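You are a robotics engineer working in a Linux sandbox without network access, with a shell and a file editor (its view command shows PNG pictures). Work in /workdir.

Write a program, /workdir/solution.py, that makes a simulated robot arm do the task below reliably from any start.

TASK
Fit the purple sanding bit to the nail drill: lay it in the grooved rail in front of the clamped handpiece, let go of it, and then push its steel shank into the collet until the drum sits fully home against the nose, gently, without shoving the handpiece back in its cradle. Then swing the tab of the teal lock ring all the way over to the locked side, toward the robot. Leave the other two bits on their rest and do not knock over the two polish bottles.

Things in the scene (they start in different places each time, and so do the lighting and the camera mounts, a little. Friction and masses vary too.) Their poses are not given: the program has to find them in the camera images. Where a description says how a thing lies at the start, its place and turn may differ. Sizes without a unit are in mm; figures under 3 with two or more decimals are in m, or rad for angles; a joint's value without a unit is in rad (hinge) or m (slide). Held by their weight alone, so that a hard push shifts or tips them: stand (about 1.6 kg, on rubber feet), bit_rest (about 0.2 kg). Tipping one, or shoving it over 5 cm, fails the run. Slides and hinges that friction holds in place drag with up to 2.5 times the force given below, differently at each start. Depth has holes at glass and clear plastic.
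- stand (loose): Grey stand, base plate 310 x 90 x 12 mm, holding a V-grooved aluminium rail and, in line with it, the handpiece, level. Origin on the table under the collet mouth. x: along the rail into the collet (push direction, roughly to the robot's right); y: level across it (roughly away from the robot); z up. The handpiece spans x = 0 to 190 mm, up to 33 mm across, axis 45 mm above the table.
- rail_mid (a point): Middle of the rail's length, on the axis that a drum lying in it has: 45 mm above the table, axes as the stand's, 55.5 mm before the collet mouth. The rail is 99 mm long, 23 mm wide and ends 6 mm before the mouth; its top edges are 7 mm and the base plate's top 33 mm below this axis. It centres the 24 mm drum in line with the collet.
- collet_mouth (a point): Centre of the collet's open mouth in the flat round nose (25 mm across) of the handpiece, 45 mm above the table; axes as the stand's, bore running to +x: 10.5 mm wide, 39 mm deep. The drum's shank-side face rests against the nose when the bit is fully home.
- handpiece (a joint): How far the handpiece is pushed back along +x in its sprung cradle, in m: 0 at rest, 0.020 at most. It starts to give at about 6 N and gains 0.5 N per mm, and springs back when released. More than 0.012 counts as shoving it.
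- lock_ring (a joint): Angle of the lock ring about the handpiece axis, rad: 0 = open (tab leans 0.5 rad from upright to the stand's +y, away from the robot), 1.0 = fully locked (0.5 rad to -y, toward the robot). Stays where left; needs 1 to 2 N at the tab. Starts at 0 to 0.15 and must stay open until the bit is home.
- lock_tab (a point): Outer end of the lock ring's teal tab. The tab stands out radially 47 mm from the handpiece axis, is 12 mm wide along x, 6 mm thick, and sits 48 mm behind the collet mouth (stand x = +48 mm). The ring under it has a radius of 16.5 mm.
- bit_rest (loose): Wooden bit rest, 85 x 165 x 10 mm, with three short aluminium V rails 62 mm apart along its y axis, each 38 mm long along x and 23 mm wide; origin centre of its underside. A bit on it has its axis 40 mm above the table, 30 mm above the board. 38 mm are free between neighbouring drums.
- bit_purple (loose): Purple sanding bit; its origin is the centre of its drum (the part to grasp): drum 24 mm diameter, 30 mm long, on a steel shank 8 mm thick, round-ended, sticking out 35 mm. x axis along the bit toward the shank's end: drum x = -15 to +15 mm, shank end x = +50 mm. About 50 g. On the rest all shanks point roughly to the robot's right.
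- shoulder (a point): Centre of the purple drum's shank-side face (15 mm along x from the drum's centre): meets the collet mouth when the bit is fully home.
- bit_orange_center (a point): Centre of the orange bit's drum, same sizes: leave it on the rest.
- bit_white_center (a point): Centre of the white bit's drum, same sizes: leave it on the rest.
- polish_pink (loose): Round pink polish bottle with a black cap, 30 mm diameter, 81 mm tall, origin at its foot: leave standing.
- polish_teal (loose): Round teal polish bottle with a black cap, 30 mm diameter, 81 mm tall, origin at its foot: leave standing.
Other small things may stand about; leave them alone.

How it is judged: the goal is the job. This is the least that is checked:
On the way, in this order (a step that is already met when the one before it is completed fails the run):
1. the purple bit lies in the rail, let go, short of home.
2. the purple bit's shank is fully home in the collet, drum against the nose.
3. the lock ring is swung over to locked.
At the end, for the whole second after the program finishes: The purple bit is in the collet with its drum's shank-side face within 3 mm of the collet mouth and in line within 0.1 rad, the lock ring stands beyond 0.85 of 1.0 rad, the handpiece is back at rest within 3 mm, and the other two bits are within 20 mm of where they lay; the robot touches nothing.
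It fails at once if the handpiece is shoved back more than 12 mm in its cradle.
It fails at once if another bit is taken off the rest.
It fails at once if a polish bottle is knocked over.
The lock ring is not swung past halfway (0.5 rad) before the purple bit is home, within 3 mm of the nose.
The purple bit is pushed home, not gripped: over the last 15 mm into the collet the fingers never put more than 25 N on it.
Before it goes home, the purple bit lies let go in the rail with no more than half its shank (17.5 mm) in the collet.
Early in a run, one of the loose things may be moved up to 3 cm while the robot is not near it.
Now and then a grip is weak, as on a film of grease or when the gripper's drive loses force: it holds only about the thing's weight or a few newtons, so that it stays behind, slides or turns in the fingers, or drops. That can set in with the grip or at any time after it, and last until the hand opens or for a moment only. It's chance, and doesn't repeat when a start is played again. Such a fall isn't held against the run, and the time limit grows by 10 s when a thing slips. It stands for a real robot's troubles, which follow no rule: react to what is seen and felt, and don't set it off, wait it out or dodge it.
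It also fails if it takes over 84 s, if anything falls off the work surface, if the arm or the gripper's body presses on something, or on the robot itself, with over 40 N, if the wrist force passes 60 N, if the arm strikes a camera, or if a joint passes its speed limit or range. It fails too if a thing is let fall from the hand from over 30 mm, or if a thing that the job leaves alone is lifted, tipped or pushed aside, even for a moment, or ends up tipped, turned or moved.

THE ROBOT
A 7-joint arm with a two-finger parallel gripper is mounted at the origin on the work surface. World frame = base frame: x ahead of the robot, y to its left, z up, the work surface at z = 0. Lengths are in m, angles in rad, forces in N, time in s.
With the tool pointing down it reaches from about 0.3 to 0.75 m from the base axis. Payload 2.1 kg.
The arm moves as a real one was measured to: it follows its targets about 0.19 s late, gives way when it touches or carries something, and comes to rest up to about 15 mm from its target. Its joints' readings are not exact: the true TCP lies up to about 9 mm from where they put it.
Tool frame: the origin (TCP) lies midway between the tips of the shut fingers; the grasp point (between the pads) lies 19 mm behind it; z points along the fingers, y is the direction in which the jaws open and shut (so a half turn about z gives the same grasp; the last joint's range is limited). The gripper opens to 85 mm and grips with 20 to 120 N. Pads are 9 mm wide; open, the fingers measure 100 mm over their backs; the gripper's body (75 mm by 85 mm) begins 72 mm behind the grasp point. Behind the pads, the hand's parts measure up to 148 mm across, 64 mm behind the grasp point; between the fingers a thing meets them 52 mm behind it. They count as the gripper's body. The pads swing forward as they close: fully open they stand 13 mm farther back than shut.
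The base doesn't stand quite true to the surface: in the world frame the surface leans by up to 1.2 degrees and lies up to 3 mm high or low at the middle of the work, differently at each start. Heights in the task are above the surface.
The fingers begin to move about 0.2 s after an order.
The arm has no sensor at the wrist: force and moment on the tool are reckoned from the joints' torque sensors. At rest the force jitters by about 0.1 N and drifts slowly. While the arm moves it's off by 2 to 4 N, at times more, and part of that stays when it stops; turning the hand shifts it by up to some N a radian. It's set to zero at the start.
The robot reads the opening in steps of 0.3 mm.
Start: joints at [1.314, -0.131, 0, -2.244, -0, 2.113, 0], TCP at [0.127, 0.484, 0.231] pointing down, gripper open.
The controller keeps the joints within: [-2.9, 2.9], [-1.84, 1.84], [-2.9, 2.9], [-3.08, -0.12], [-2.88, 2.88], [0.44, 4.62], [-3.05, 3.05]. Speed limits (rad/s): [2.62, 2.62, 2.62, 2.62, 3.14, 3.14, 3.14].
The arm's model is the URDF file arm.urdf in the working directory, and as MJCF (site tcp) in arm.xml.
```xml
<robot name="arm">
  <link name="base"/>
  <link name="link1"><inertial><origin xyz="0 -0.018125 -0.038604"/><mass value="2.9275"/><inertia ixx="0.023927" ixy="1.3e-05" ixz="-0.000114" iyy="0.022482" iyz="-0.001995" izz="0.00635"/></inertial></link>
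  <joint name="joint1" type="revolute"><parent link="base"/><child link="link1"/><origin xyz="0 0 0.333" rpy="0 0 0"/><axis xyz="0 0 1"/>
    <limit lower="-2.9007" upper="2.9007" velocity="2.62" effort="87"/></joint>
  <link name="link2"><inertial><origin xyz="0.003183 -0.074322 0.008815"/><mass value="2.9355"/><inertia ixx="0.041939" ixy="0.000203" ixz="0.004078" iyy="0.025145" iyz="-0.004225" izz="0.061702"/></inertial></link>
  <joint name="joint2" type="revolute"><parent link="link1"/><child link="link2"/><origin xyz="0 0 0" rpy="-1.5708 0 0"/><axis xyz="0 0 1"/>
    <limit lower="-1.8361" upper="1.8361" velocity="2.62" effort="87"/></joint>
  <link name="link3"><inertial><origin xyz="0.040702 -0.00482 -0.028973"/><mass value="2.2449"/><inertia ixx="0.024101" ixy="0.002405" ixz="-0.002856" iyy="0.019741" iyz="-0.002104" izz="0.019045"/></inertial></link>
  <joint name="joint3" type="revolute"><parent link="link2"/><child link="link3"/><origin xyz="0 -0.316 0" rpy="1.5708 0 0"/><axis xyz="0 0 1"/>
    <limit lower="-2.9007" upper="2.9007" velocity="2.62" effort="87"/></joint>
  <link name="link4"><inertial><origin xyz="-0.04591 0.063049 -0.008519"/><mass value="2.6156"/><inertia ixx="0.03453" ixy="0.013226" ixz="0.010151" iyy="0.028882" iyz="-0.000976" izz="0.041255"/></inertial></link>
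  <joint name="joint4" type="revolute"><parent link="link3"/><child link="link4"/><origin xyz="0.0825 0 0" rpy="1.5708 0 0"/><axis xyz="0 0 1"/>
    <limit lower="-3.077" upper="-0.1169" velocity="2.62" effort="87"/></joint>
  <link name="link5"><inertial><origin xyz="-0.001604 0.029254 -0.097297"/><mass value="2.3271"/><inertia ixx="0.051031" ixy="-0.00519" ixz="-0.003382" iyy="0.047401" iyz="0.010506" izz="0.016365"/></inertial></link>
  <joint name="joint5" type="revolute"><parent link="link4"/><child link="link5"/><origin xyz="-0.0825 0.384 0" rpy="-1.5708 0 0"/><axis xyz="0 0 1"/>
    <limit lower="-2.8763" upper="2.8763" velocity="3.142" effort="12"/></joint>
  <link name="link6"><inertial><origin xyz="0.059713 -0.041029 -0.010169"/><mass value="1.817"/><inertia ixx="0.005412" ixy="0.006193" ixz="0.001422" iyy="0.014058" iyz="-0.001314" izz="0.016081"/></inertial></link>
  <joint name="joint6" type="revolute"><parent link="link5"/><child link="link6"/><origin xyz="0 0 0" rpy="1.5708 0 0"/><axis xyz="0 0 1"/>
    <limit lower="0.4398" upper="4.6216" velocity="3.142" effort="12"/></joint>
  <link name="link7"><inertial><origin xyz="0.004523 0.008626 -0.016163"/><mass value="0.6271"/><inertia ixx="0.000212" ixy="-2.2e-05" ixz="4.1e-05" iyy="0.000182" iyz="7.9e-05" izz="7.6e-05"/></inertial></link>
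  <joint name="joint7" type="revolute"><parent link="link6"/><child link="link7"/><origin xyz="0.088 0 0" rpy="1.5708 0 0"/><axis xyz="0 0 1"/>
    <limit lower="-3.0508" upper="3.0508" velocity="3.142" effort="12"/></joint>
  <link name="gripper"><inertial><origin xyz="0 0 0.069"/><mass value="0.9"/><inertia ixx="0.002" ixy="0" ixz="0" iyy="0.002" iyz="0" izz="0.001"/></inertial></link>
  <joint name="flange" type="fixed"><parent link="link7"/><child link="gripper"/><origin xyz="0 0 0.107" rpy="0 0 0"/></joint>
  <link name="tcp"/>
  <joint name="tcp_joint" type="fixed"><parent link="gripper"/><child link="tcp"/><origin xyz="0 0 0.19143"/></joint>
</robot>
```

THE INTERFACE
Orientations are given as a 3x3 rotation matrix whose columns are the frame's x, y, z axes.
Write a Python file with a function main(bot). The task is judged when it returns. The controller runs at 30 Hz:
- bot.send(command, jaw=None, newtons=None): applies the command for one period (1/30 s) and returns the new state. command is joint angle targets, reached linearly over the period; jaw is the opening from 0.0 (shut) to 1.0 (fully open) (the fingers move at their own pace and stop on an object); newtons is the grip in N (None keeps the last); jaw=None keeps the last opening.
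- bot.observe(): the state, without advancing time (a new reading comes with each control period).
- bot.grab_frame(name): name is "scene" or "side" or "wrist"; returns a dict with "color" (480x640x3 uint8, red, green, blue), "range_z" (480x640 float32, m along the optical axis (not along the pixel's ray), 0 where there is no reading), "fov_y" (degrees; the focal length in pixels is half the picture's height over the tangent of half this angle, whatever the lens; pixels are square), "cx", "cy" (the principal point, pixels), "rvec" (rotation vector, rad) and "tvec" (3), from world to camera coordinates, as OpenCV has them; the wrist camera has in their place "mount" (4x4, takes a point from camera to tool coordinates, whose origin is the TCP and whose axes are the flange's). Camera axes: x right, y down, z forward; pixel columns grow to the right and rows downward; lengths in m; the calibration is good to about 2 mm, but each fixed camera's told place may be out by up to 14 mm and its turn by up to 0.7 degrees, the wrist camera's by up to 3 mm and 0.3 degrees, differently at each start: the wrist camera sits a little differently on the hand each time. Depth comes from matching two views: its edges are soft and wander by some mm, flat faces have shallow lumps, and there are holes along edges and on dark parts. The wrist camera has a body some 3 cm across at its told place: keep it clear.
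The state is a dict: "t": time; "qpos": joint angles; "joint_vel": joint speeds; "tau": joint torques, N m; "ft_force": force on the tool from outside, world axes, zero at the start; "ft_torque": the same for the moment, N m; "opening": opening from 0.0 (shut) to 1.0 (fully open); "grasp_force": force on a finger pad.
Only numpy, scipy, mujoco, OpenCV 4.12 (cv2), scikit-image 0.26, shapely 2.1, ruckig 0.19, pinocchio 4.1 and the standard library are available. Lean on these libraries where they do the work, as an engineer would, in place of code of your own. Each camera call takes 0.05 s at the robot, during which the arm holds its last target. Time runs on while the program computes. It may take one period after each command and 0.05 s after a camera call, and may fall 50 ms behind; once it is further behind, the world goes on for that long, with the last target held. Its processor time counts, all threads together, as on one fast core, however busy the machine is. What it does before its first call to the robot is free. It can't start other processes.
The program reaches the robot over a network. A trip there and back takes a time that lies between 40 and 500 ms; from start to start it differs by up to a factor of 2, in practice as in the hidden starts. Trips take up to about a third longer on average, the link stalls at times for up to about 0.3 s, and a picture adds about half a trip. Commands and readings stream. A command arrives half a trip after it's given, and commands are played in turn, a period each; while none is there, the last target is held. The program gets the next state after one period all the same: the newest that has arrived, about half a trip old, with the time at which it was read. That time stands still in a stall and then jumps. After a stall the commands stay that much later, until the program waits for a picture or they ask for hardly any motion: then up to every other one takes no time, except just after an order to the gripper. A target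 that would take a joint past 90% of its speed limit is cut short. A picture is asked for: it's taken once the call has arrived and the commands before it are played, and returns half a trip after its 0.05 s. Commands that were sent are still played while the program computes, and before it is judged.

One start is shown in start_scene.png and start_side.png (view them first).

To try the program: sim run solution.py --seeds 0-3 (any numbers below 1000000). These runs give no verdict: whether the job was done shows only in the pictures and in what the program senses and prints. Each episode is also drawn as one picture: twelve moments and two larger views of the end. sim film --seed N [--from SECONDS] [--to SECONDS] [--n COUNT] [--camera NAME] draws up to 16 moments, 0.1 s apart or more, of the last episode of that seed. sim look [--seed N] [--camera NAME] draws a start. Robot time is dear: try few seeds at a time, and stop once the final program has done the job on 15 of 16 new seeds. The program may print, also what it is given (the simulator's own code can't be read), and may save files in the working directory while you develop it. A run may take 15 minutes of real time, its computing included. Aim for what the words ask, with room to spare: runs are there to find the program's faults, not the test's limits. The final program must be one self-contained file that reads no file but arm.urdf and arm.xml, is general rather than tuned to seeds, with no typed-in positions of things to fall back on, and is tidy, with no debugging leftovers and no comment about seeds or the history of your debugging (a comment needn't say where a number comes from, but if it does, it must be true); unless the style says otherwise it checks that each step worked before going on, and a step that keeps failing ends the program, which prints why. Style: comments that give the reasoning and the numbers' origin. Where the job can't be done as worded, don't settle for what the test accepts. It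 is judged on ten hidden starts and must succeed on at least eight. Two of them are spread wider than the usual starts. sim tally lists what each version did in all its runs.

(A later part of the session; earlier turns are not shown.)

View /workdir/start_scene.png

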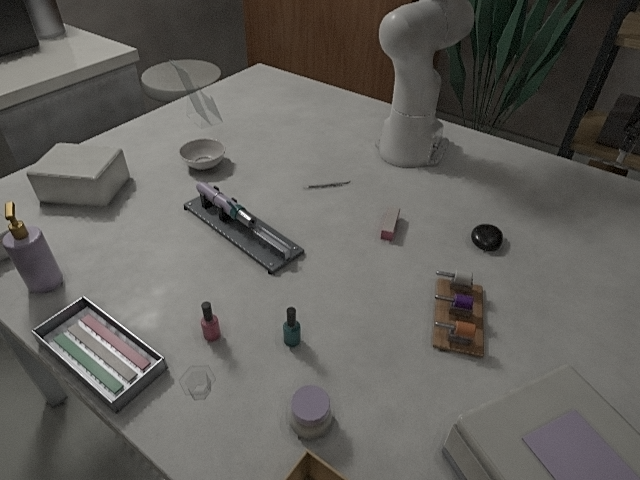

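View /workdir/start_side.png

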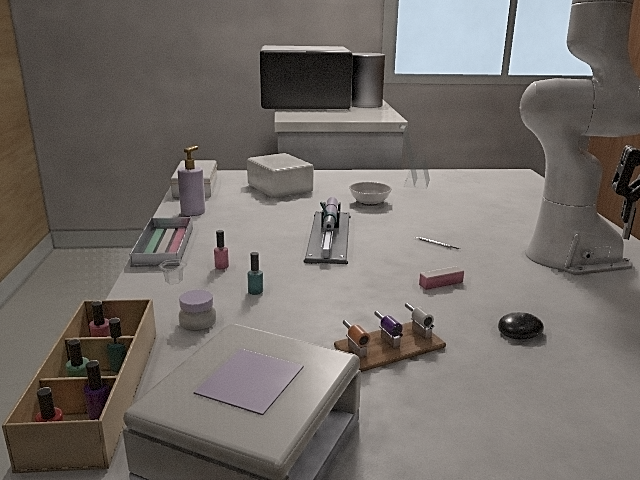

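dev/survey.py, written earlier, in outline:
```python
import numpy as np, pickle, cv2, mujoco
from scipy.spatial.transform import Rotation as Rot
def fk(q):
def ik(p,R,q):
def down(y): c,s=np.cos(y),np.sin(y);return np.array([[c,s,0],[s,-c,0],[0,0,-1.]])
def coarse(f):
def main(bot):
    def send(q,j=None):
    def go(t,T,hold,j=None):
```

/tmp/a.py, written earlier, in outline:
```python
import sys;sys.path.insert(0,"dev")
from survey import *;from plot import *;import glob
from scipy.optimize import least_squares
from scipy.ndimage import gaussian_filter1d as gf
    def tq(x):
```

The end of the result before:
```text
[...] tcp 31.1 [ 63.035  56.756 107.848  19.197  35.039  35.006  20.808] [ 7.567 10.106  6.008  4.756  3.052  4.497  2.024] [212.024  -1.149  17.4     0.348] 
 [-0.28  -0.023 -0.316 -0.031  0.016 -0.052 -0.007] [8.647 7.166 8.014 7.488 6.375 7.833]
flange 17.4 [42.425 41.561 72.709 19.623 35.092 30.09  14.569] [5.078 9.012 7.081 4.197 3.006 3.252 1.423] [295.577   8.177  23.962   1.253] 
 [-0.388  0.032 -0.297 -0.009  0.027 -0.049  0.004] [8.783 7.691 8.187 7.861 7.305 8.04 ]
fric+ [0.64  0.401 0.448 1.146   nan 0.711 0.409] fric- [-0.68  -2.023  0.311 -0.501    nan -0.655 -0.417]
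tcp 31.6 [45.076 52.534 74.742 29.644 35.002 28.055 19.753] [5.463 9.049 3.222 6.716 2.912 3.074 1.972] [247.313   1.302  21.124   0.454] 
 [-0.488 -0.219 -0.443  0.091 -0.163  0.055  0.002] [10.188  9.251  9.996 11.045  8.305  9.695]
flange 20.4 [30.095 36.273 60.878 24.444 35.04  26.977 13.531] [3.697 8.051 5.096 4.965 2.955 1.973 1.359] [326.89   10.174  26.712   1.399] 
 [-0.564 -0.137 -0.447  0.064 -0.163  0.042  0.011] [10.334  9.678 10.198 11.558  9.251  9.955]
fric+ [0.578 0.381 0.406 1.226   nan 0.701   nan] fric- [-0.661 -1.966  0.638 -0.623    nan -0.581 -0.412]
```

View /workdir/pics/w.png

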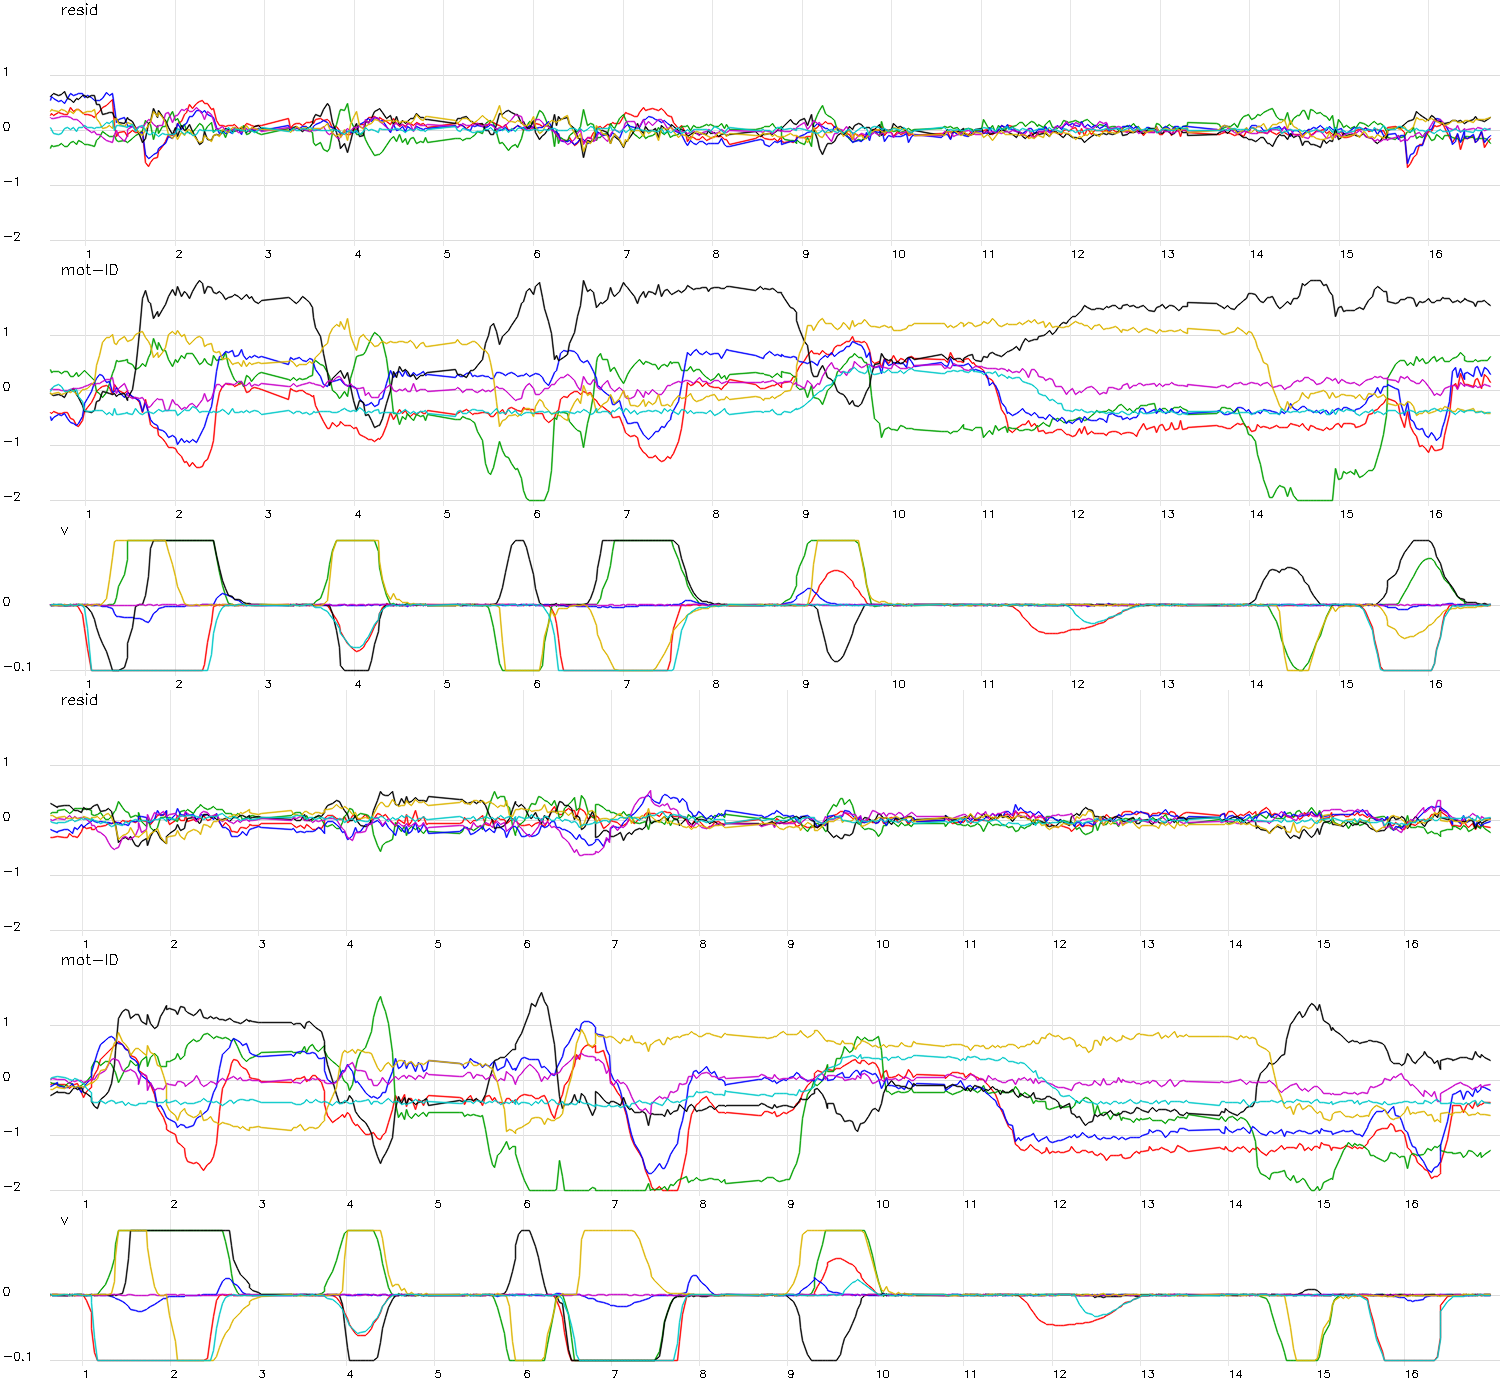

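```bash
cd /workdir; cat > /tmp/a.py <<'E'
import sys;sys.path.insert(0,"dev")
from survey import *;import glob
def cloud(f):
    z=f["range_z"]; h,w=z.shape; fl=h/2/np.tan(np.radians(f["fov_y"])/2)
    u,v=np.meshgrid(np.arange(w),np.arange(h))
    P=np.stack([(u-f["cx"])/fl*z,(v-f["cy"])/fl*z,z],-1)
    return P@f["mount"][:3,:3].T+f["mount"][:3,3]
rows=[];crops=[]
for fn in sorted(glob.glob("data/sv_*")):
    log,fr=pickle.load(open(fn,"rb"));row=[]
    for f in(fr[1],fr[6]):
        P=cloud(f)*1e3;m=(f["range_z"]>0)&(P[...,2]<15)&(P[...,2]>-65);p=P[m];c=f["color"][m]
        for ax,w in((0,30),(1,60)):
            im=np.full((400,w*10,3),255,np.uint8)
            for g in range(-60,61,10):cv2.line(im,(w*5+g*5,0),(w*5+g*5,400),(200,200,255) if g else (0,0,255));cv2.line(im,(0,325+g*5),(999,325+g*5),(200,200,255) if g else (0,0,255))
            i=(325+p[:,2]*5).astype(int);j=(w*5+p[:,ax]*5).astype(int);k=(j>=0)&(j<w*10)&(i<400)
            col=np.where(p[:,1:2]>0,[[255,0,0]],[[0,150,0]]) if ax==0 else cv2.applyColorMap(np.clip((p[:,0]+15)*12,0,255).astype(np.uint8),cv2.COLORMAP_TURBO)[:,0]
            for a in(0,-1):
              for b in(0,-1):im[i[k]+a,j[k]+b]=col[k]
            row.append(im)
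    rows.append(np.hstack(row))
    crops.append(np.hstack([cv2.resize(c[...,::-1],None,fx=5,fy=5,interpolation=cv2.INTER_NEAREST) for c in(fr[1]["color"][285:365,210:290],fr[1]["color"][285:365,445:535],fr[6]["color"][275:355,325:415],fr[7]["color"][275:355,325:415])]))
cv2.imwrite("pics/w.png",np.vstack(rows));cv2.imwrite("pics/d.png",np.vstack(crops))
E
python /tmp/a.py
```

View /workdir/pics/w.png

View /workdir/pics/d.png

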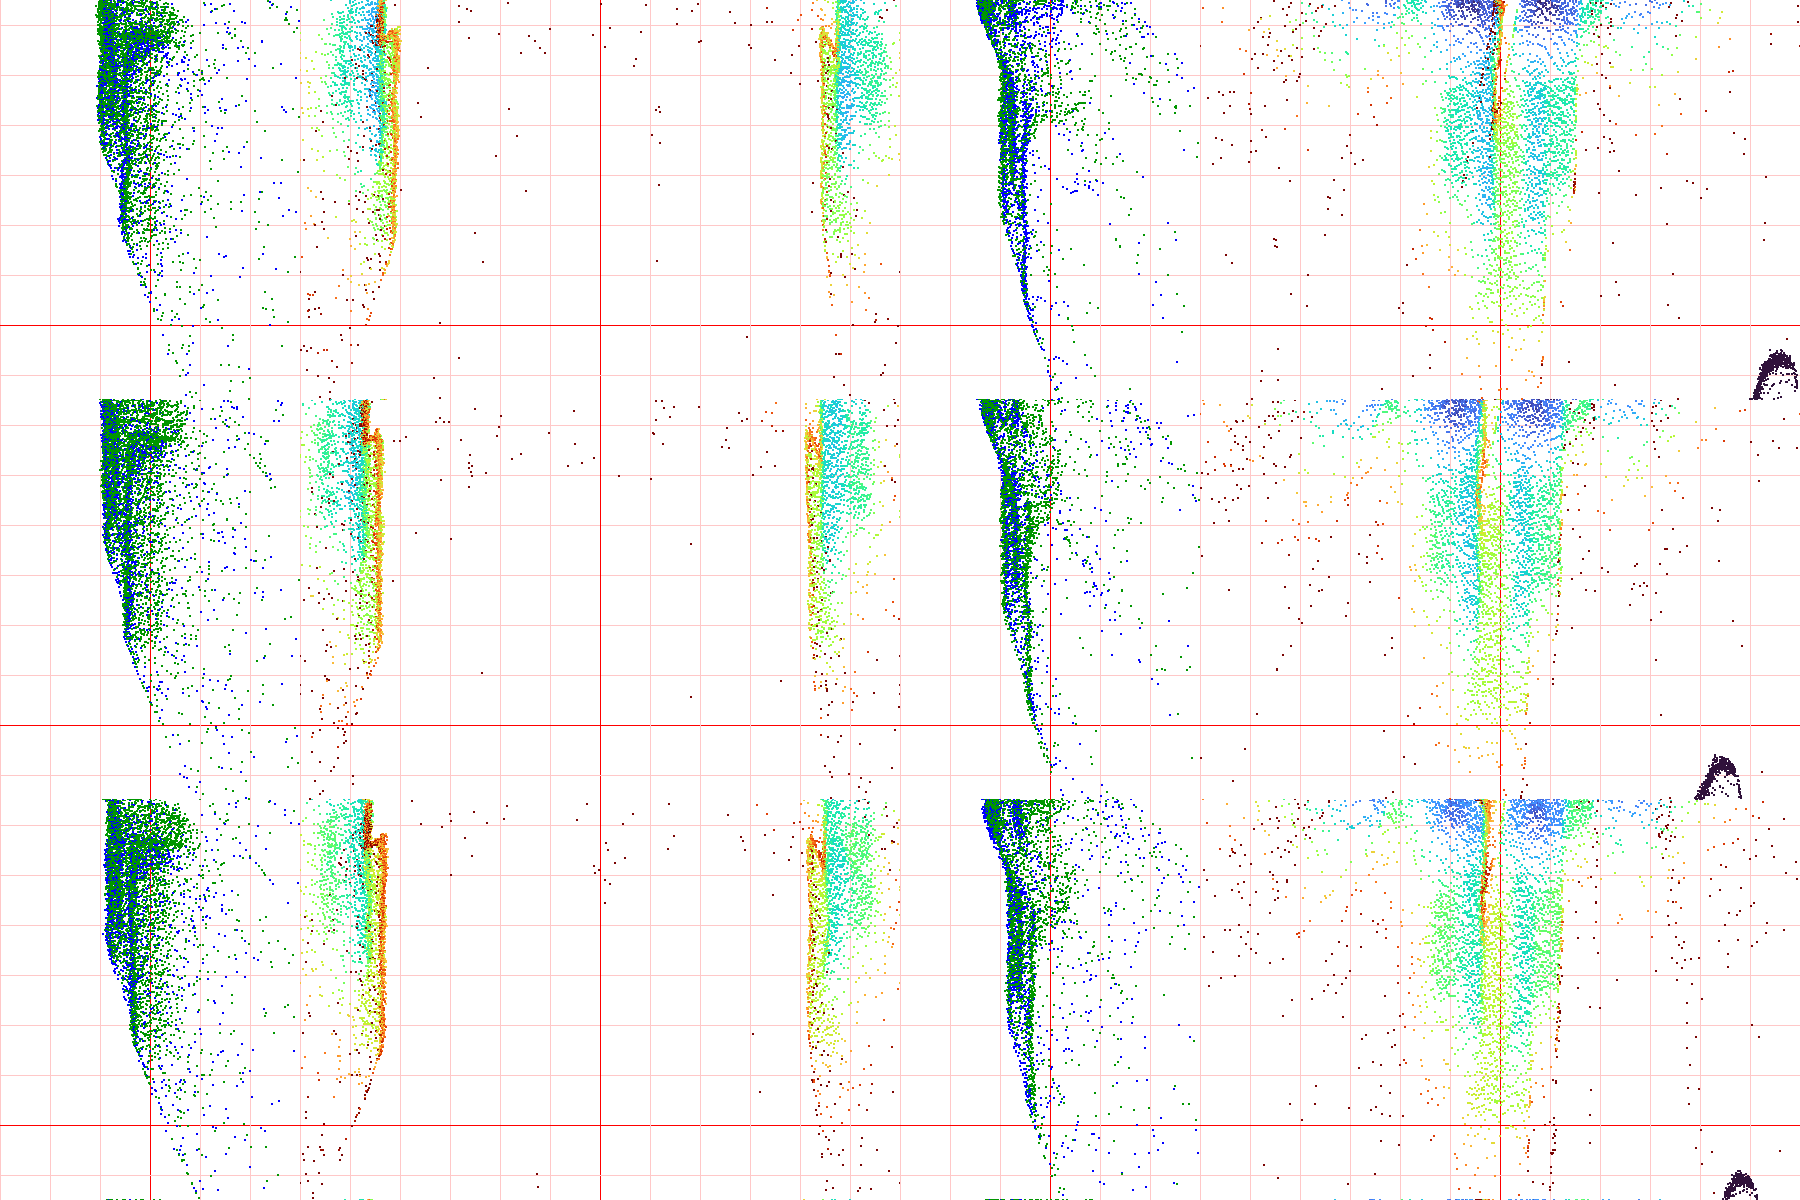

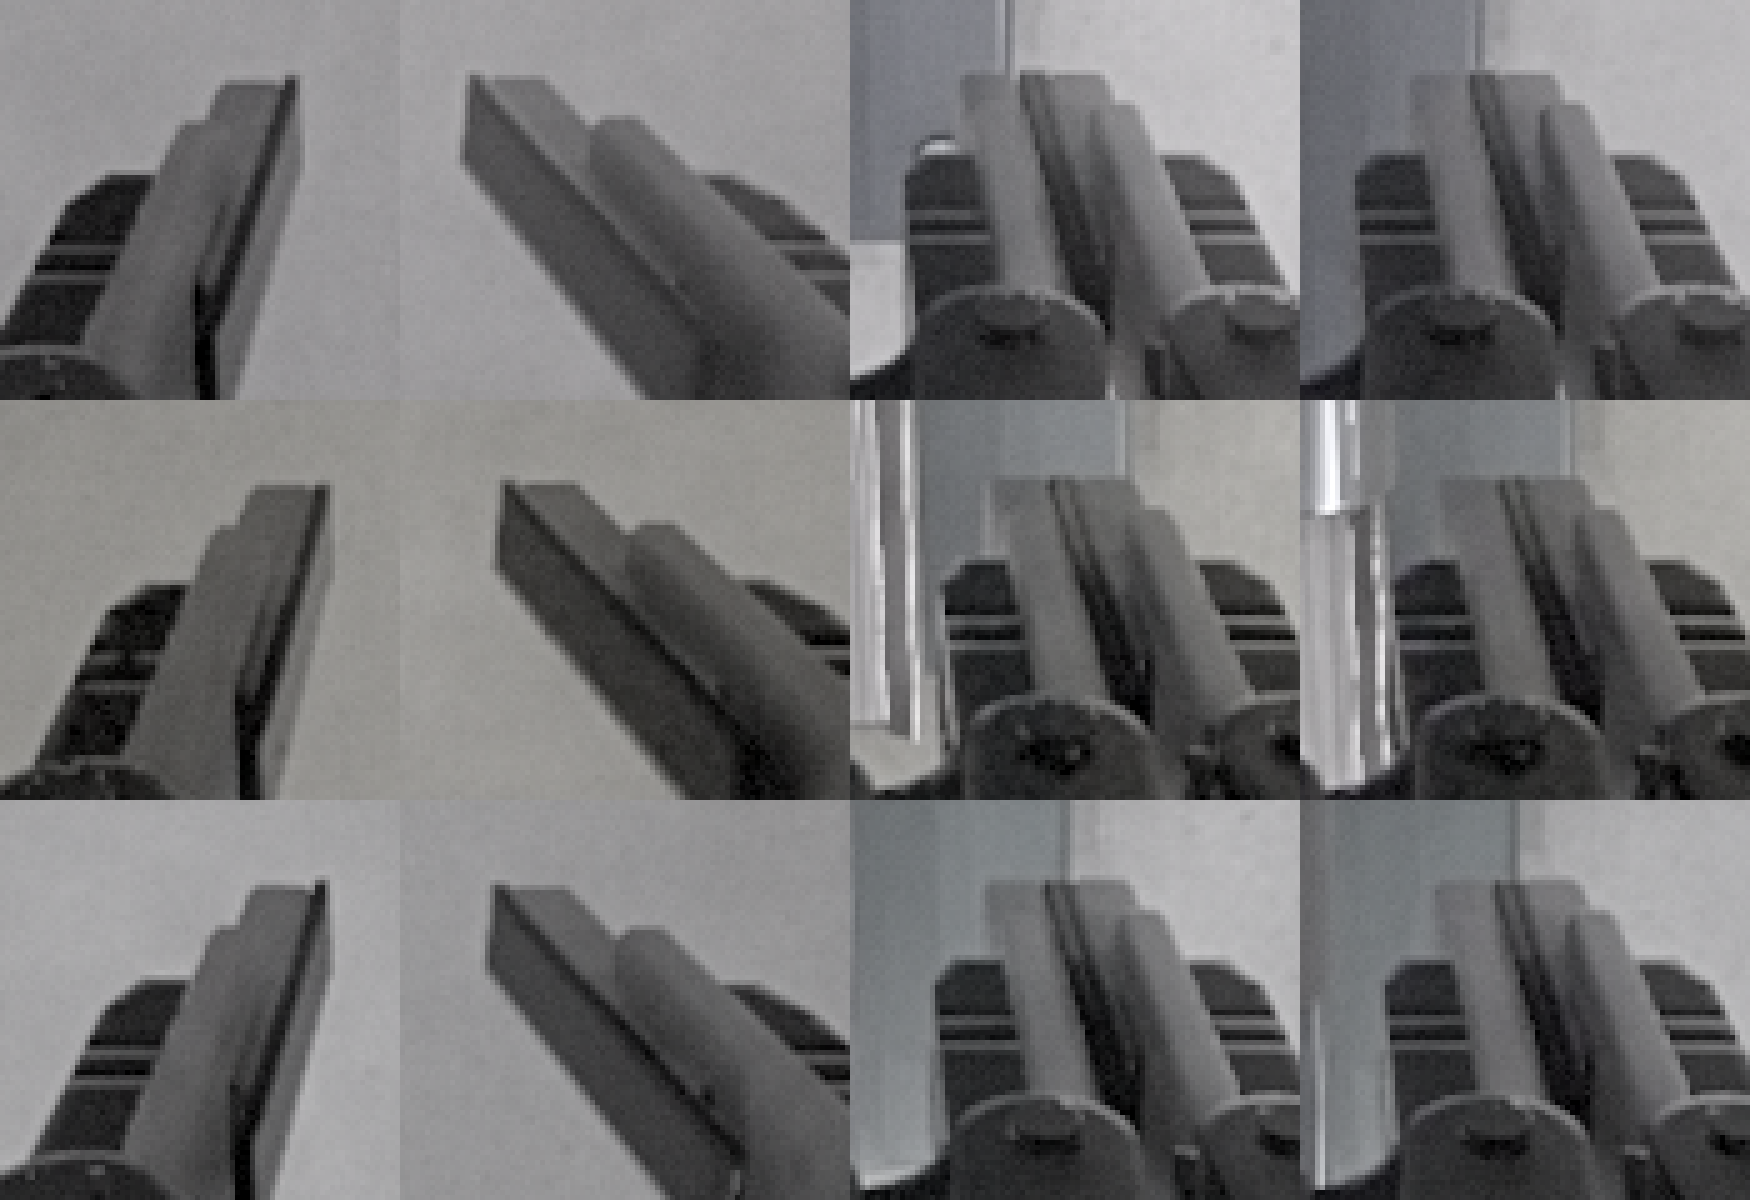

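```bash
cd /workdir; cat > /tmp/a.py <<'E'
import sys;sys.path.insert(0,"dev")
from survey import *;import glob
np.set_printoptions(precision=2,suppress=True,linewidth=170)
def cloud(f):
    z=f["range_z"]; h,w=z.shape; fl=h/2/np.tan(np.radians(f["fov_y"])/2)
    u,v=np.meshgrid(np.arange(w),np.arange(h))
    P=np.stack([(u-f["cx"])/fl*z,(v-f["cy"])/fl*z,z],-1)
    return P@f["mount"][:3,:3].T+f["mount"][:3,3]
for fn in sorted(glob.glob("data/sv_*")):
    log,fr=pickle.load(open(fn,"rb"))
    for f in(fr[1],fr[2],fr[4]):
        P=cloud(f)*1e3;p=P[(f["range_z"]>0)&(P[...,2]<0)];x,y,z=p.T
        k=(z>-52)&(z<-36)&(abs(abs(y)-48)<12)&(abs(x)<15)
        a=np.percentile(y[k&(y>0)],8);b=np.percentile(y[k&(y<0)],85);y0=(a+b)/2
        x0=np.percentile(x[k],10)
        k=(abs(y-y0+44.3)<.8)&(abs(x-x0-9.5)<3)&(abs(z+57)<6)
        zl=np.median(z[k]);n=k.sum()
        # far surfaces: knuckle outline
        k=(abs(x-x0+7)<6)&(abs(abs(y-y0)-47)<4)&(z>-90); zk=np.percentile(z[k&(x-x0<-8)],90)
        g=f["color"].mean(2);c=[]
        for u0,sg in((272,1),(462,-1)):
            w=g[290:315,u0-20:u0+20];bg=np.median(w[:4]);m=w<.82*bg;r=np.argmax(m.sum(1)>8)
            row=w[r+1:r+3].mean(0);j=row.argmin();uu=j+.5*(row[j-1]-row[j+1])/(row[j-1]-2*row[j]+row[j+1])
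            col=w[:,j-1:j+2].min(1);lv=(bg+col[r+2])/2;i=np.argmax(col<lv);vv=i-1+(col[i-1]-lv)/(col[i-1]-col[i])
            U,V=u0-20+uu,290+vv; U-=(r+1.5-vv)*(U-321)/(V-141)
            c.append([(U-f["cx"])/375.63,(V-f["cy"])/375.63,1])
        c=np.array(c);Z=.0862/(c[1,0]-c[0,0]);tip=(f["mount"][:3,:3]@(c.mean(0)*Z)+f["mount"][:3,3])*1e3-[-4.5,0,-13]
        print(np.array([x0,y0,zl,zk,a-b]),n,"colour",tip)
    print()
E
python /tmp/a.py
```

```text
Traceback (most recent call last):
  File "/tmp/a.py", line 19, in <module>
    k=(abs(x-x0+7)<6)&(abs(abs(y-y0)-47)<4)&(z>-90); zk=np.percentile(z[k&(x-x0<-8)],90)
                                                        ~~~~~~~~~~~~~^^^^^^^^^^^^^^^^^^^
IndexError: index -1 is out of bounds for axis 0 with size 0
```

```bash
cd /workdir; sed -i 's/zk=np.percentile.*/zk=0/' /tmp/a.py; python /tmp/a.py
```

```text
[ -9.45   1.9  -57.6    0.    85.51] 46 colour [0.51 2.28 0.47]
[ -9.4    1.95 -57.83   0.    85.3 ] 56 colour [0.48 2.29 0.47]
[ -9.44   1.88 -57.8    0.    85.02] 65 colour [0.45 2.29 0.39]

[ -8.64  -1.15 -57.35   0.    85.79] 59 colour [ 0.75 -0.46 -0.63]
Traceback (most recent call last):
  File "/tmp/a.py", line 24, in <module>
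    col=w[:,j-1:j+2].min(1);lv=(bg+col[r+2])/2;i=np.argmax(col<lv);vv=i-1+(col[i-1]-lv)/(col[i-1]-col[i])
ValueError: zero-size array to reduction operation minimum which has no identity
```

```bash
cd /workdir; sed -i 's/j=row.argmin();/j=1+row[1:-1].argmin();/' /tmp/a.py; python /tmp/a.py; ls . dev
```

```text
[ -9.45   1.9  -57.6    0.    85.51] 46 colour [0.51 2.28 0.47]
[ -9.4    1.95 -57.83   0.    85.3 ] 56 colour [0.48 2.29 0.47]
[ -9.44   1.88 -57.8    0.    85.02] 65 colour [0.45 2.29 0.39]

[ -8.64  -1.15 -57.35   0.    85.79] 59 colour [ 0.75 -0.46 -0.63]
[ -8.41  -0.98 -57.02   0.    86.21] 60 colour [ -6.41   3.82 -10.21]
[ -8.65  -1.08 -57.49   0.    85.86] 62 colour [ 0.86 -0.5  -0.33]

[ -7.94  -0.59 -56.41   0.    85.45] 52 colour [ 1.3  -0.41  0.62]
[ -7.88  -0.7  -56.77   0.    85.68] 63 colour [ 1.61 -0.33  1.38]
[ -7.94  -0.53 -56.62   0.    85.66] 47 colour [-4.56  3.32 -6.69]

.:
arm.urdf
arm.xml
data
dev
pics
start_scene.png
start_side.png

dev:
grab.py
ident.py
ident2.py
plot.py
survey.py
top.py
```

```bash
cd /workdir; cat > dev/p1.py <<'E'
"""Fit the purple sanding bit to the nail drill, then lock the collet.

The fixed cameras are good to 2 or 3 cm, so they only say where to look. Every contact is
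aimed from a close wrist picture, which makes most of the arm's own calibration error cancel.
Each step (pick, lay, push, lock) is checked in a new picture and tried again if it failed.

Units are m, rad, N and s. A pose is a 4x4 matrix in the world as the joint readings give it.
"""
from collections import deque, namedtuple
from itertools import product

import cv2
import mujoco
import numpy as np
from scipy.optimize import least_squares
from scipy.stats import siegelslopes

# Sizes from the task's description.
DRUM_R, DRUM_HALF = 0.012, 0.015
SHANK_R, SHANK_END = 0.004, 0.050
BIT_WEIGHT = 0.5
AXIS_HEIGHT = 0.045
RAIL_START = -0.105
RING_X, RING_R = 0.048, 0.0165
TAB_R, TAB_HALF = 0.047, 0.003
TAB_LEAN = 0.5                  # the tab leans this far to +y when open, to -y when locked
JAW_SPAN = 0.085
PAD_HALF = 0.0045               # half a pad's width, along the tool's x
FINGER_THICK = 0.0075           # (100 mm over the backs - 85 mm opening) / 2
DT = 1 / 30


class StepFailed(Exception):
    """A step did not have its effect; the message says what was seen or felt."""


# ---------------------------------------------------------------------------------- geometry

def unit(v):
    return v / np.linalg.norm(v, axis=-1, keepdims=True)


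def shift(x=0.0, y=0.0, z=0.0):
    pose = np.eye(4)
    pose[:3, 3] = x, y, z
    return pose


def pitch(angle):
    """A turn about y. Positive takes the x axis down."""
    pose = np.eye(4)
    pose[:3, :3] = cv2.Rodrigues(np.array([0.0, angle, 0.0]))[0]
    return pose


def frame_along(origin, x_axis, up):
    """The pose with this x axis whose z is as near to `up` as it can be."""
    x = unit(np.asarray(x_axis, float))
    y = unit(np.cross(up, x))
    pose = shift(*origin)
    pose[:3, :3] = np.c_[x, y, np.cross(x, y)]
    return pose


def levelled(pose, up):
    return frame_along(pose[:3, 3], pose[:3, 0] - (pose[:3, 0] @ up) * up, up)


def into(pose, points):
    """World points in the pose's own coordinates."""
    return (points - pose[:3, 3]) @ pose[:3, :3]


def distance(a, b):
    return np.linalg.norm(a[:3, 3] - b[:3, 3])


def middle(values, trim=2):
    """Midpoint of the values' extent, ignoring a few strays at either end."""
    return np.percentile(values, [trim, 100 - trim]).mean()


UP = np.array([0.0, 0.0, 1.0])
# The hand in the frame of the bit or the stand: pointing down, with the camera (which sits on
# the tool's -x side) over the shank. From there the fingers hide neither shank, nose nor tab.
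HAND_DOWN = np.diag([-1.0, 1.0, -1.0, 1.0])


def hand_at(frame, x=0.0, y=0.0, z=0.0):
    return frame @ shift(x, y, z) @ HAND_DOWN


# ------------------------------------------------------------------------------------ vision

def focal_length(picture):
    return picture["range_z"].shape[0] / 2 / np.tan(np.radians(picture["fov_y"]) / 2)


def pixel_rays(picture, rotation):
    """Each pixel's ray, turned by `rotation` and scaled so that depth times ray is the point."""
    v, u = np.indices(picture["range_z"].shape, np.float32)
    focal = focal_length(picture)
    unproject = np.array([[1, 0, -picture["cx"]], [0, 1, -picture["cy"]], [0, 0, focal]]) / focal
    return cv2.transform(cv2.merge([u, v, np.ones_like(u)]), rotation @ unproject)


def corrected_mount(picture):
    """The wrist camera's mount, shifted so that the fully open fingers appear where they are.

    The told mount may be 3 mm out, as much as the clearance over the rail. The three landmarks'
    places in the tool frame were measured against the fingertips in recorded pictures.
    """
    mount, depth = picture["mount"], picture["range_z"]
    x, y, z = (pixel_rays(picture, mount[:3, :3]) * depth[..., None] + mount[:3, 3])[depth > 0].T
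    pads = (abs(z + 0.044) < 0.008) & (abs(abs(y) - 0.048) < 0.012) & (abs(x) < 0.015)
    left, right = pads & (y > 0), pads & (y < 0)
    if min(left.sum(), right.sum()) < 50:
        return mount
    front = np.percentile(x[pads], 10)                                      # fingers' near sides
    centre = (np.percentile(y[left], 8) + np.percentile(y[right], 85)) / 2  # pads' inner faces
    on_ledge = ((abs(y - centre + 0.0443) < 0.0008) & (abs(x - front - 0.0095) < 0.003)
                & (abs(z + 0.057) < 0.006))                                 # upper end of a pad
    known = np.array([-0.00955, -0.0004, -0.0575])
    ledge = np.median(z[on_ledge]) if on_ledge.sum() > 15 else known[2]
    return shift(*np.clip(known - [front, centre, ledge], -0.004, 0.004)) @ mount


class View:
    """One picture as world points, heights above the table, and colour masks."""

    def __init__(self, picture, camera, tool=None):
        self.camera, self.tool = camera, tool
        self.eye = camera[:3, 3]
        self.focal, self.centre = focal_length(picture), (picture["cx"], picture["cy"])
        self.depth = picture["range_z"]
        self.rays = pixel_rays(picture, camera[:3, :3])
        self.points = self.rays * self.depth[..., None] + self.eye.astype(np.float32)
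        # The arm reaches 0.3 to 0.75 m; what lies well outside that is no part of the job.
        reach = np.hypot(self.points[..., 0], self.points[..., 1])
        self.valid = (self.depth > 0) & (self.points[..., 0] > 0.1) & (abs(reach - 0.55) < 0.33)
        self.table = self._fit_table()
        self.up = self.table[:3, 2]
        self.height = cv2.transform(self.points, np.linalg.inv(self.table)[2:3])

        # The table is grey, so its colour is the light's. After balancing on it the drum
        # measured hue 135 and saturation over 100, the lilac things saturation under 40,
        # and the teal ones hue 90 (OpenCV's scales).
        colour = cv2.GaussianBlur(picture["color"], (3, 3), 0)
        grey = np.median(colour[self.valid & (abs(self.height) < 0.004)][::20], axis=0)
        balanced = cv2.transform(colour, np.diag(128 / grey))
        hue, sat, val = cv2.split(cv2.cvtColor(balanced, cv2.COLOR_RGB2HSV))
        self.purple = (hue > 122) & (hue < 148) & (sat > 70) & (val > 22)
        self.teal = (hue > 78) & (hue < 101) & (sat > 55) & (val > 22)

    def _fit_table(self):
        """The table's frame: a plane fitted in a narrowing band about the commonest height."""
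        points = self.points[::5, ::5][self.valid[::5, ::5]].astype(float)
        points = points[abs(points[:, 2]) < 0.05]
        if len(points) < 200:
            raise StepFailed("the table is not in the picture")
        basis = np.c_[points[:, :2], np.ones(len(points))]
        plane = np.array([0.0, 0.0, np.median(points[:, 2])])
        for band in (0.015, 0.008, 0.005, 0.004, 0.003, 0.003):
            near = abs(basis @ plane - points[:, 2]) < band
            plane = np.linalg.lstsq(basis[near], points[near, 2], rcond=None)[0]
        return frame_along([0, 0, plane[2]], [1, 0, plane[0]], [-plane[0], -plane[1], 1])

    def gap_behind(self, points):
        """How far beyond each world point the camera saw a surface (nan if it saw none)."""
        local = into(self.camera, points)
        pixel = np.rint(local[..., :2] / local[..., 2:] * self.focal + self.centre).astype(int)
        inside = np.clip(pixel, 0, np.array(self.depth.shape[::-1]) - 1)
        depth = self.depth[inside[..., 1], inside[..., 0]]
        return np.where((inside == pixel).all(-1) & (depth > 0), depth - local[..., 2], np.nan)

    def on_cylinder(self, mask, pose, radius):
        """Where the mask's rays meet a cylinder about the pose's x axis, in the pose's frame.

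        Colour edges are sharp where depth edges wander, so this gives a cylinder's ends best.
        """
        eye, rays = into(pose, self.eye), self.rays[mask] @ pose[:3, :3]
        a, b = (rays[:, 1:] ** 2).sum(1), rays[:, 1:] @ eye[1:]
        disc = b * b - a * (eye[1:] @ eye[1:] - radius ** 2)
        hit = disc > 0.3 * a * radius ** 2      # grazing rays are too sensitive to the axis
        return eye + rays[hit] * ((-b[hit] - np.sqrt(disc[hit])) / a[hit])[:, None]


def find_drum(view):
    """The largest purple patch of a drum's size: its mask and the drum's rough centre."""
    count, labels, stats, _ = cv2.connectedComponentsWithStats(
        cv2.morphologyEx(view.purple.astype(np.uint8), cv2.MORPH_CLOSE, np.ones((5, 5))))
    for label in sorted(range(1, count), key=lambda k: -stats[k, cv2.CC_STAT_AREA])[:6]:
        mask = labels == label
        seen = mask & view.valid
        if seen.sum() < 20:
            continue
        area = mask.sum() * (np.median(view.depth[seen]) / view.focal) ** 2
        if 120e-6 < area < 1400e-6:             # from the side a drum shows 24 x 30 = 720 mm2
            surface = np.median(view.points[seen], axis=0)
            return mask, surface + 0.8 * DRUM_R * unit(surface - view.eye)
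    raise StepFailed("the purple bit is not in the picture")


def off_axis(points, origin, axis):
    return np.linalg.norm(np.cross(points - origin, axis), axis=-1)


def find_shank(view, centre, drum):
    """The direction from the drum in which the depth shows a rod with free space beside it."""
    yaw, tilt = (a.ravel() for a in np.meshgrid(np.arange(0, 6.28, 0.07),
                                                np.arange(-1.5, 1.01, 0.1)))
    axes = np.c_[np.cos(yaw) * np.cos(tilt), np.sin(yaw) * np.cos(tilt), np.sin(tilt)]
    rod = centre + axes[:, None] * np.linspace(0.021, 0.045, 9)[:, None]
    aside = 0.009 * unit(np.cross(axes, centre - view.eye))[:, None]
    on_rod = np.nan_to_num(np.exp(-((view.gap_behind(rod) + SHANK_R) / 0.004) ** 2))
    free = sum(view.gap_behind(rod + side) > 0.001 for side in (aside, -aside))
    misfit = abs(off_axis(drum[::len(drum) // 60 + 1], centre, axes[:, None]) - DRUM_R).mean(1)
    score = (on_rod * (1 + free) / 3).mean(1) - misfit / 0.01
    if score.max() < 0.1:
        raise StepFailed("the purple bit's shank can't be made out")
    return axes[score.argmax()]


def find_bit(view, axis=None):
    """The purple bit's pose. Give `axis` when the rail fixes it: the shank may be hidden."""
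    mask, centre = find_drum(view)
    drum = view.points[(cv2.erode(mask.astype(np.uint8), np.ones((7, 7))) > 0) & view.valid]
    if len(drum) < 20:
        raise StepFailed("too little of the purple drum shows")
    drum = drum[::len(drum) // 300 + 1]
    turns = axis is None
    bit = frame_along(centre, find_shank(view, centre, drum) if turns else axis, view.up)
    others = view.points[view.valid & ~mask & (abs(view.points[..., 0] - centre[0]) < 0.06)
                         & (abs(view.points[..., 1] - centre[1]) < 0.06)]
    for _ in range(2):
        # Depth gives the axis: two coaxial cylinders are fitted, in the present estimate's frame.
        side, shank = into(bit, drum), into(bit, others)
        side = side[abs(side[:, 0]) < DRUM_HALF - 0.002]
        shank = shank[turns & (abs(shank[:, 0] - 0.033) < 0.012)
                      & (np.hypot(shank[:, 1], shank[:, 2]) < SHANK_R + 0.002)]
        points = np.r_[side, shank]
        radii = np.r_[np.full(len(side), DRUM_R), np.full(len(shank), SHANK_R)]

        def misfit(p):
            radial = off_axis(points, np.r_[0, p[:2]], unit(np.r_[0.03, p[2:] * turns]))
            return np.r_[radial - radii, 0.3 * p]

        p = least_squares(misfit, np.zeros(4), loss="soft_l1", f_scale=0.0007, x_scale=0.001,
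                          max_nfev=8).x
        bit = bit @ frame_along(np.r_[0, p[:2]], np.r_[0.03, p[2:] * turns], UP)

        # The coloured outline then centres it across the line of sight and along its length.
        eye = into(bit, view.eye)
        across = unit(np.cross(eye, [1.0, 0, 0]))
        rays = view.rays[mask] @ bit[:3, :3]
        offsets = rays @ across / np.hypot(rays[:, 1], rays[:, 2]) * np.hypot(*eye[1:])
        if np.ptp(offsets) > 1.8 * DRUM_R:      # only if neither side is hidden
            bit = bit @ shift(*middle(offsets) * across)
        along = view.on_cylinder(mask, bit, DRUM_R)[:, 0]
        if len(along) < 20:
            raise StepFailed("the purple patch is not shaped like the drum")
        far = -np.sign(eye[0])                  # the end whose face is hidden has the clean edge
        bit = bit @ shift(far * (np.percentile(far * along, 98) - 0.96 * DRUM_HALF))
    return frame_along(bit[:3, 3], bit[:3, 0], view.up)


def match_stand(view, around=None):
    """The stand's rough pose, by sliding its plan over a 5 mm height map.

    Here the stand's frame has its origin at the collet mouth. Without a guess, the search covers
    the arm's reach and 1.2 rad either side of the robot's right.
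    """
    cell, half = 0.005, 44                      # the plan reaches 44 cells from the mouth
    if around is None:
        centre, size, yaws = np.array([0.5, 0.0]), (180, 240), np.arange(-1.2, 1.21, 0.06) - np.pi / 2
    else:
        centre, size = around[:2, 3], (2 * half + 32,) * 2
        yaws = np.arctan2(around[1, 0], around[0, 0]) + np.arange(-0.32, 0.33, 0.04)
    corner = centre - cell * np.array(size) / 2
    seen = (view.valid & (view.height < 0.075))[::2, ::2]
    points = into(view.table, view.points[::2, ::2][seen])
    grid = dict(bins=size, range=np.c_[corner, 2 * centre - corner])
    hits = np.histogram2d(*points[:, :2].T, **grid)[0]
    height = np.histogram2d(*points[:, :2].T, weights=points[:, 2], **grid)[0] / np.maximum(hits, 1)
    # Height bands for the table, the plate (12 mm), the rail (38 mm) and the handpiece (61 mm).
    layers = [((hits > 0) & (height > low) & (height < high)).astype(np.float32)
              for low, high in ((-0.02, 0.006), (0.006, 0.02), (0.02, 0.046), (0.04, 0.075))]
    gx, gy = cell * (np.indices((2 * half + 1,) * 2) - half)
    matches = []
    for yaw in yaws:
        x, y = gx * np.cos(yaw) + gy * np.sin(yaw), abs(gy * np.cos(yaw) - gx * np.sin(yaw))
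        plate = (abs(x - 0.04) < 0.155) & (y < 0.045)
        rim = (abs(x - 0.04) < 0.17) & (y < 0.06) & ~plate
        plan = (0.5 * rim - plate, plate & (y > 0.018),
                2 * ((x > RAIL_START) & (x < 0) & (y < 0.012)),
                2 * ((x > 0) & (x < 0.19) & (y < 0.015)))
        score = sum(cv2.matchTemplate(layer, part.astype(np.float32), cv2.TM_CCORR)
                    for layer, part in zip(layers, plan))
        matches.append((score.max(), yaw, np.unravel_index(score.argmax(), score.shape)))
    score, yaw, index = max(matches)
    if score < 150:                             # the plate alone covers over 1000 cells
        raise StepFailed("the stand is not in the picture")
    mouth = np.r_[corner + cell * (np.array(index) + half + 0.5), AXIS_HEIGHT]
    return view.table @ frame_along(mouth, [np.cos(yaw), np.sin(yaw), 0], UP)


def refine_stand(view, stand):
    """The stand's pose from a wrist picture, given one that is good to about 8 mm."""
    stand = levelled(stand, view.up)
    stand = stand @ shift(z=AXIS_HEIGHT - into(view.table, stand[:3, 3])[2])
    raised = view.points[view.valid & (view.height > 0.029) & (view.height < 0.066)]
    for _ in range(2):
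        # The axis runs through the middles of cross-sections of the rail and the handpiece.
        # Sections that are partly hidden, or hold the tab, are left out.
        x, y, z = into(stand, raised).T
        ridge = (abs(y) < 0.026) & ((x < 0) | (z > 0.004))
        sections = []
        for at in np.arange(RAIL_START + 0.008, 0.16, 0.006):
            across = y[ridge & (abs(x - at) < 0.003)]
            if len(across) > 40 and abs(at - RING_X) > 0.014:
                low, high = np.percentile(across, [3, 97])
                if 0.018 < high - low < 0.034:
                    sections.append(((low + high) / 2, at))
        if len(sections) < 8:
            raise StepFailed("too little of the rail and the handpiece shows")
        slope, offset = siegelslopes(*np.transpose(sections))
        stand = stand @ frame_along([0, offset, 0], [1, slope, 0], UP)
    # The teal ring, centred under the tab, fixes the place along the axis.
    ring = view.teal & view.valid
    x, y, z = into(stand, view.points[ring]).T
    ring[ring] = (abs(x - RING_X) < 0.03) & (np.hypot(y, z) < RING_R + 0.002)
    along = view.on_cylinder(ring, stand, RING_R)[:, 0]
    if len(along) < 60:
        raise StepFailed("the lock ring is not in the picture")
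    return stand @ shift(middle(along) - RING_X)


def ring_angle(view, stand):
    """The lock ring's angle (0 open, 1 locked): the lean at which a tab best fits the teal."""
    x, y, z = into(stand, view.points[view.teal & view.valid]).T
    tab = (abs(x - RING_X) < 0.006) & (abs(np.hypot(y, z) - 0.038) < 0.012) & (z > 0.015)
    if tab.sum() < 30:
        raise StepFailed("the lock tab is not in the picture")
    lean = np.arange(-0.7, 0.7, 0.01)[:, None]
    radial = y[tab] * np.sin(lean) + z[tab] * np.cos(lean)
    sideways = y[tab] * np.cos(lean) - z[tab] * np.sin(lean)
    outside = np.maximum(radial - TAB_R, abs(sideways) - TAB_HALF)
    return TAB_LEAN - lean[np.minimum(abs(outside), 0.003).mean(1).argmin(), 0]


E
cat > /tmp/a.py <<'E'
import sys,time,glob,pickle;sys.path.insert(0,"dev")
from p1 import *;from survey import fk
cv2.setNumThreads(1)
np.set_printoptions(precision=1,suppress=True,linewidth=170)
def show(n,T,t):print(n,T[:3,3]*1e3,"yaw %.3f pitch %.3f"%(np.arctan2(T[1,0],T[0,0]),T[:3,0]@v.up),"h %.1f"%(into(v.table,T[:3,3])[2]*1e3),"cpu %.3f"%(time.process_time()-t))
for fn in sorted(glob.glob("data/sv_*")):
    log,fr=pickle.load(open(fn,"rb"));f=fr[0]
    W=shift(*f["tvec"]);W[:3,:3]=cv2.Rodrigues(f["rvec"])[0]
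    t=time.process_time();v=View(f,np.linalg.inv(W));st=match_stand(v);show("coarse",st,t);print(find_drum(v)[1]*1e3)
    m=corrected_mount(fr[1])
    for i,f in enumerate(fr[2:]):
        p,R=fk(f["s"]["qpos"]);T=shift(*p);T[:3,:3]=R
        t=time.process_time();v=View(f,T@m,T)
        if i<2:show("bit",find_bit(v),t)
        else:
            if i==2:st=match_stand(v,st);show("match",st,t)
            st=refine_stand(v,st);show("stand ring %.2f"%ring_angle(v,st),st,t)
E
python /tmp/a.py
```

```text
coarse [638.1  47.3  32.2] yaw -1.271 pitch -0.000 h 45.0 cpu 0.078
[474.4 307.9  28.9]
bit [482.6 309.6  43.9] yaw -1.807 pitch -0.010 h 39.8 cpu 0.035
bit [480.8 309.6  43.4] yaw -1.816 pitch -0.007 h 39.7 cpu 0.036
match [670.3  40.1  47.8] yaw -1.311 pitch 0.000 h 45.0 cpu 0.061
stand ring 0.07 [671.3  35.5  47.8] yaw -1.293 pitch -0.000 h 45.0 cpu 0.069
stand ring 0.09 [670.3  36.8  47.5] yaw -1.286 pitch 0.000 h 45.0 cpu 0.020
stand ring 0.07 [669.7  36.   47.3] yaw -1.292 pitch 0.000 h 45.0 cpu 0.020
stand ring 0.08 [669.5  33.2  46.5] yaw -1.293 pitch 0.000 h 45.0 cpu 0.018
coarse [ 532.8 -148.3   55.5] yaw -1.871 pitch 0.000 h 45.0 cpu 0.059
[590.9 352.6  61.2]
bit [606.5 351.9  48.9] yaw -1.520 pitch -0.017 h 40.0 cpu 0.033
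bit [604.5 351.5  48.7] yaw -1.511 pitch -0.001 h 40.0 cpu 0.036
match [ 554.2 -165.7   48.3] yaw -1.871 pitch 0.000 h 45.0 cpu 0.061
stand ring 0.02 [ 552.5 -168.1   48.2] yaw -1.851 pitch -0.000 h 45.0 cpu 0.068
stand ring 0.03 [ 551.7 -166.4   48.4] yaw -1.845 pitch -0.000 h 45.0 cpu 0.018
stand ring 0.03 [ 551.1 -166.9   48.2] yaw -1.843 pitch 0.000 h 45.0 cpu 0.019
stand ring 0.02 [ 550.  -168.6   47.6] yaw -1.851 pitch -0.000 h 45.0 cpu 0.020
coarse [ 597.4 -148.6   26.1] yaw -1.811 pitch 0.000 h 45.0 cpu 0.060
[586.5 218.7  30.2]
bit [602.3 208.8  44.4] yaw -1.845 pitch -0.013 h 40.1 cpu 0.030
bit [600.8 209.1  44. ] yaw -1.850 pitch -0.004 h 39.8 cpu 0.032
match [ 628.9 -151.1   45. ] yaw -1.811 pitch 0.000 h 45.0 cpu 0.057
stand ring 0.07 [ 628.2 -151.8   45. ] yaw -1.809 pitch -0.000 h 45.0 cpu 0.065
stand ring 0.08 [ 627.7 -150.4   45.1] yaw -1.807 pitch -0.000 h 45.0 cpu 0.018
stand ring 0.08 [ 627.2 -150.8   44.8] yaw -1.808 pitch -0.000 h 45.0 cpu 0.018
stand ring 0.07 [ 626.  -152.4   44. ] yaw -1.809 pitch 0.000 h 45.0 cpu 0.018
```

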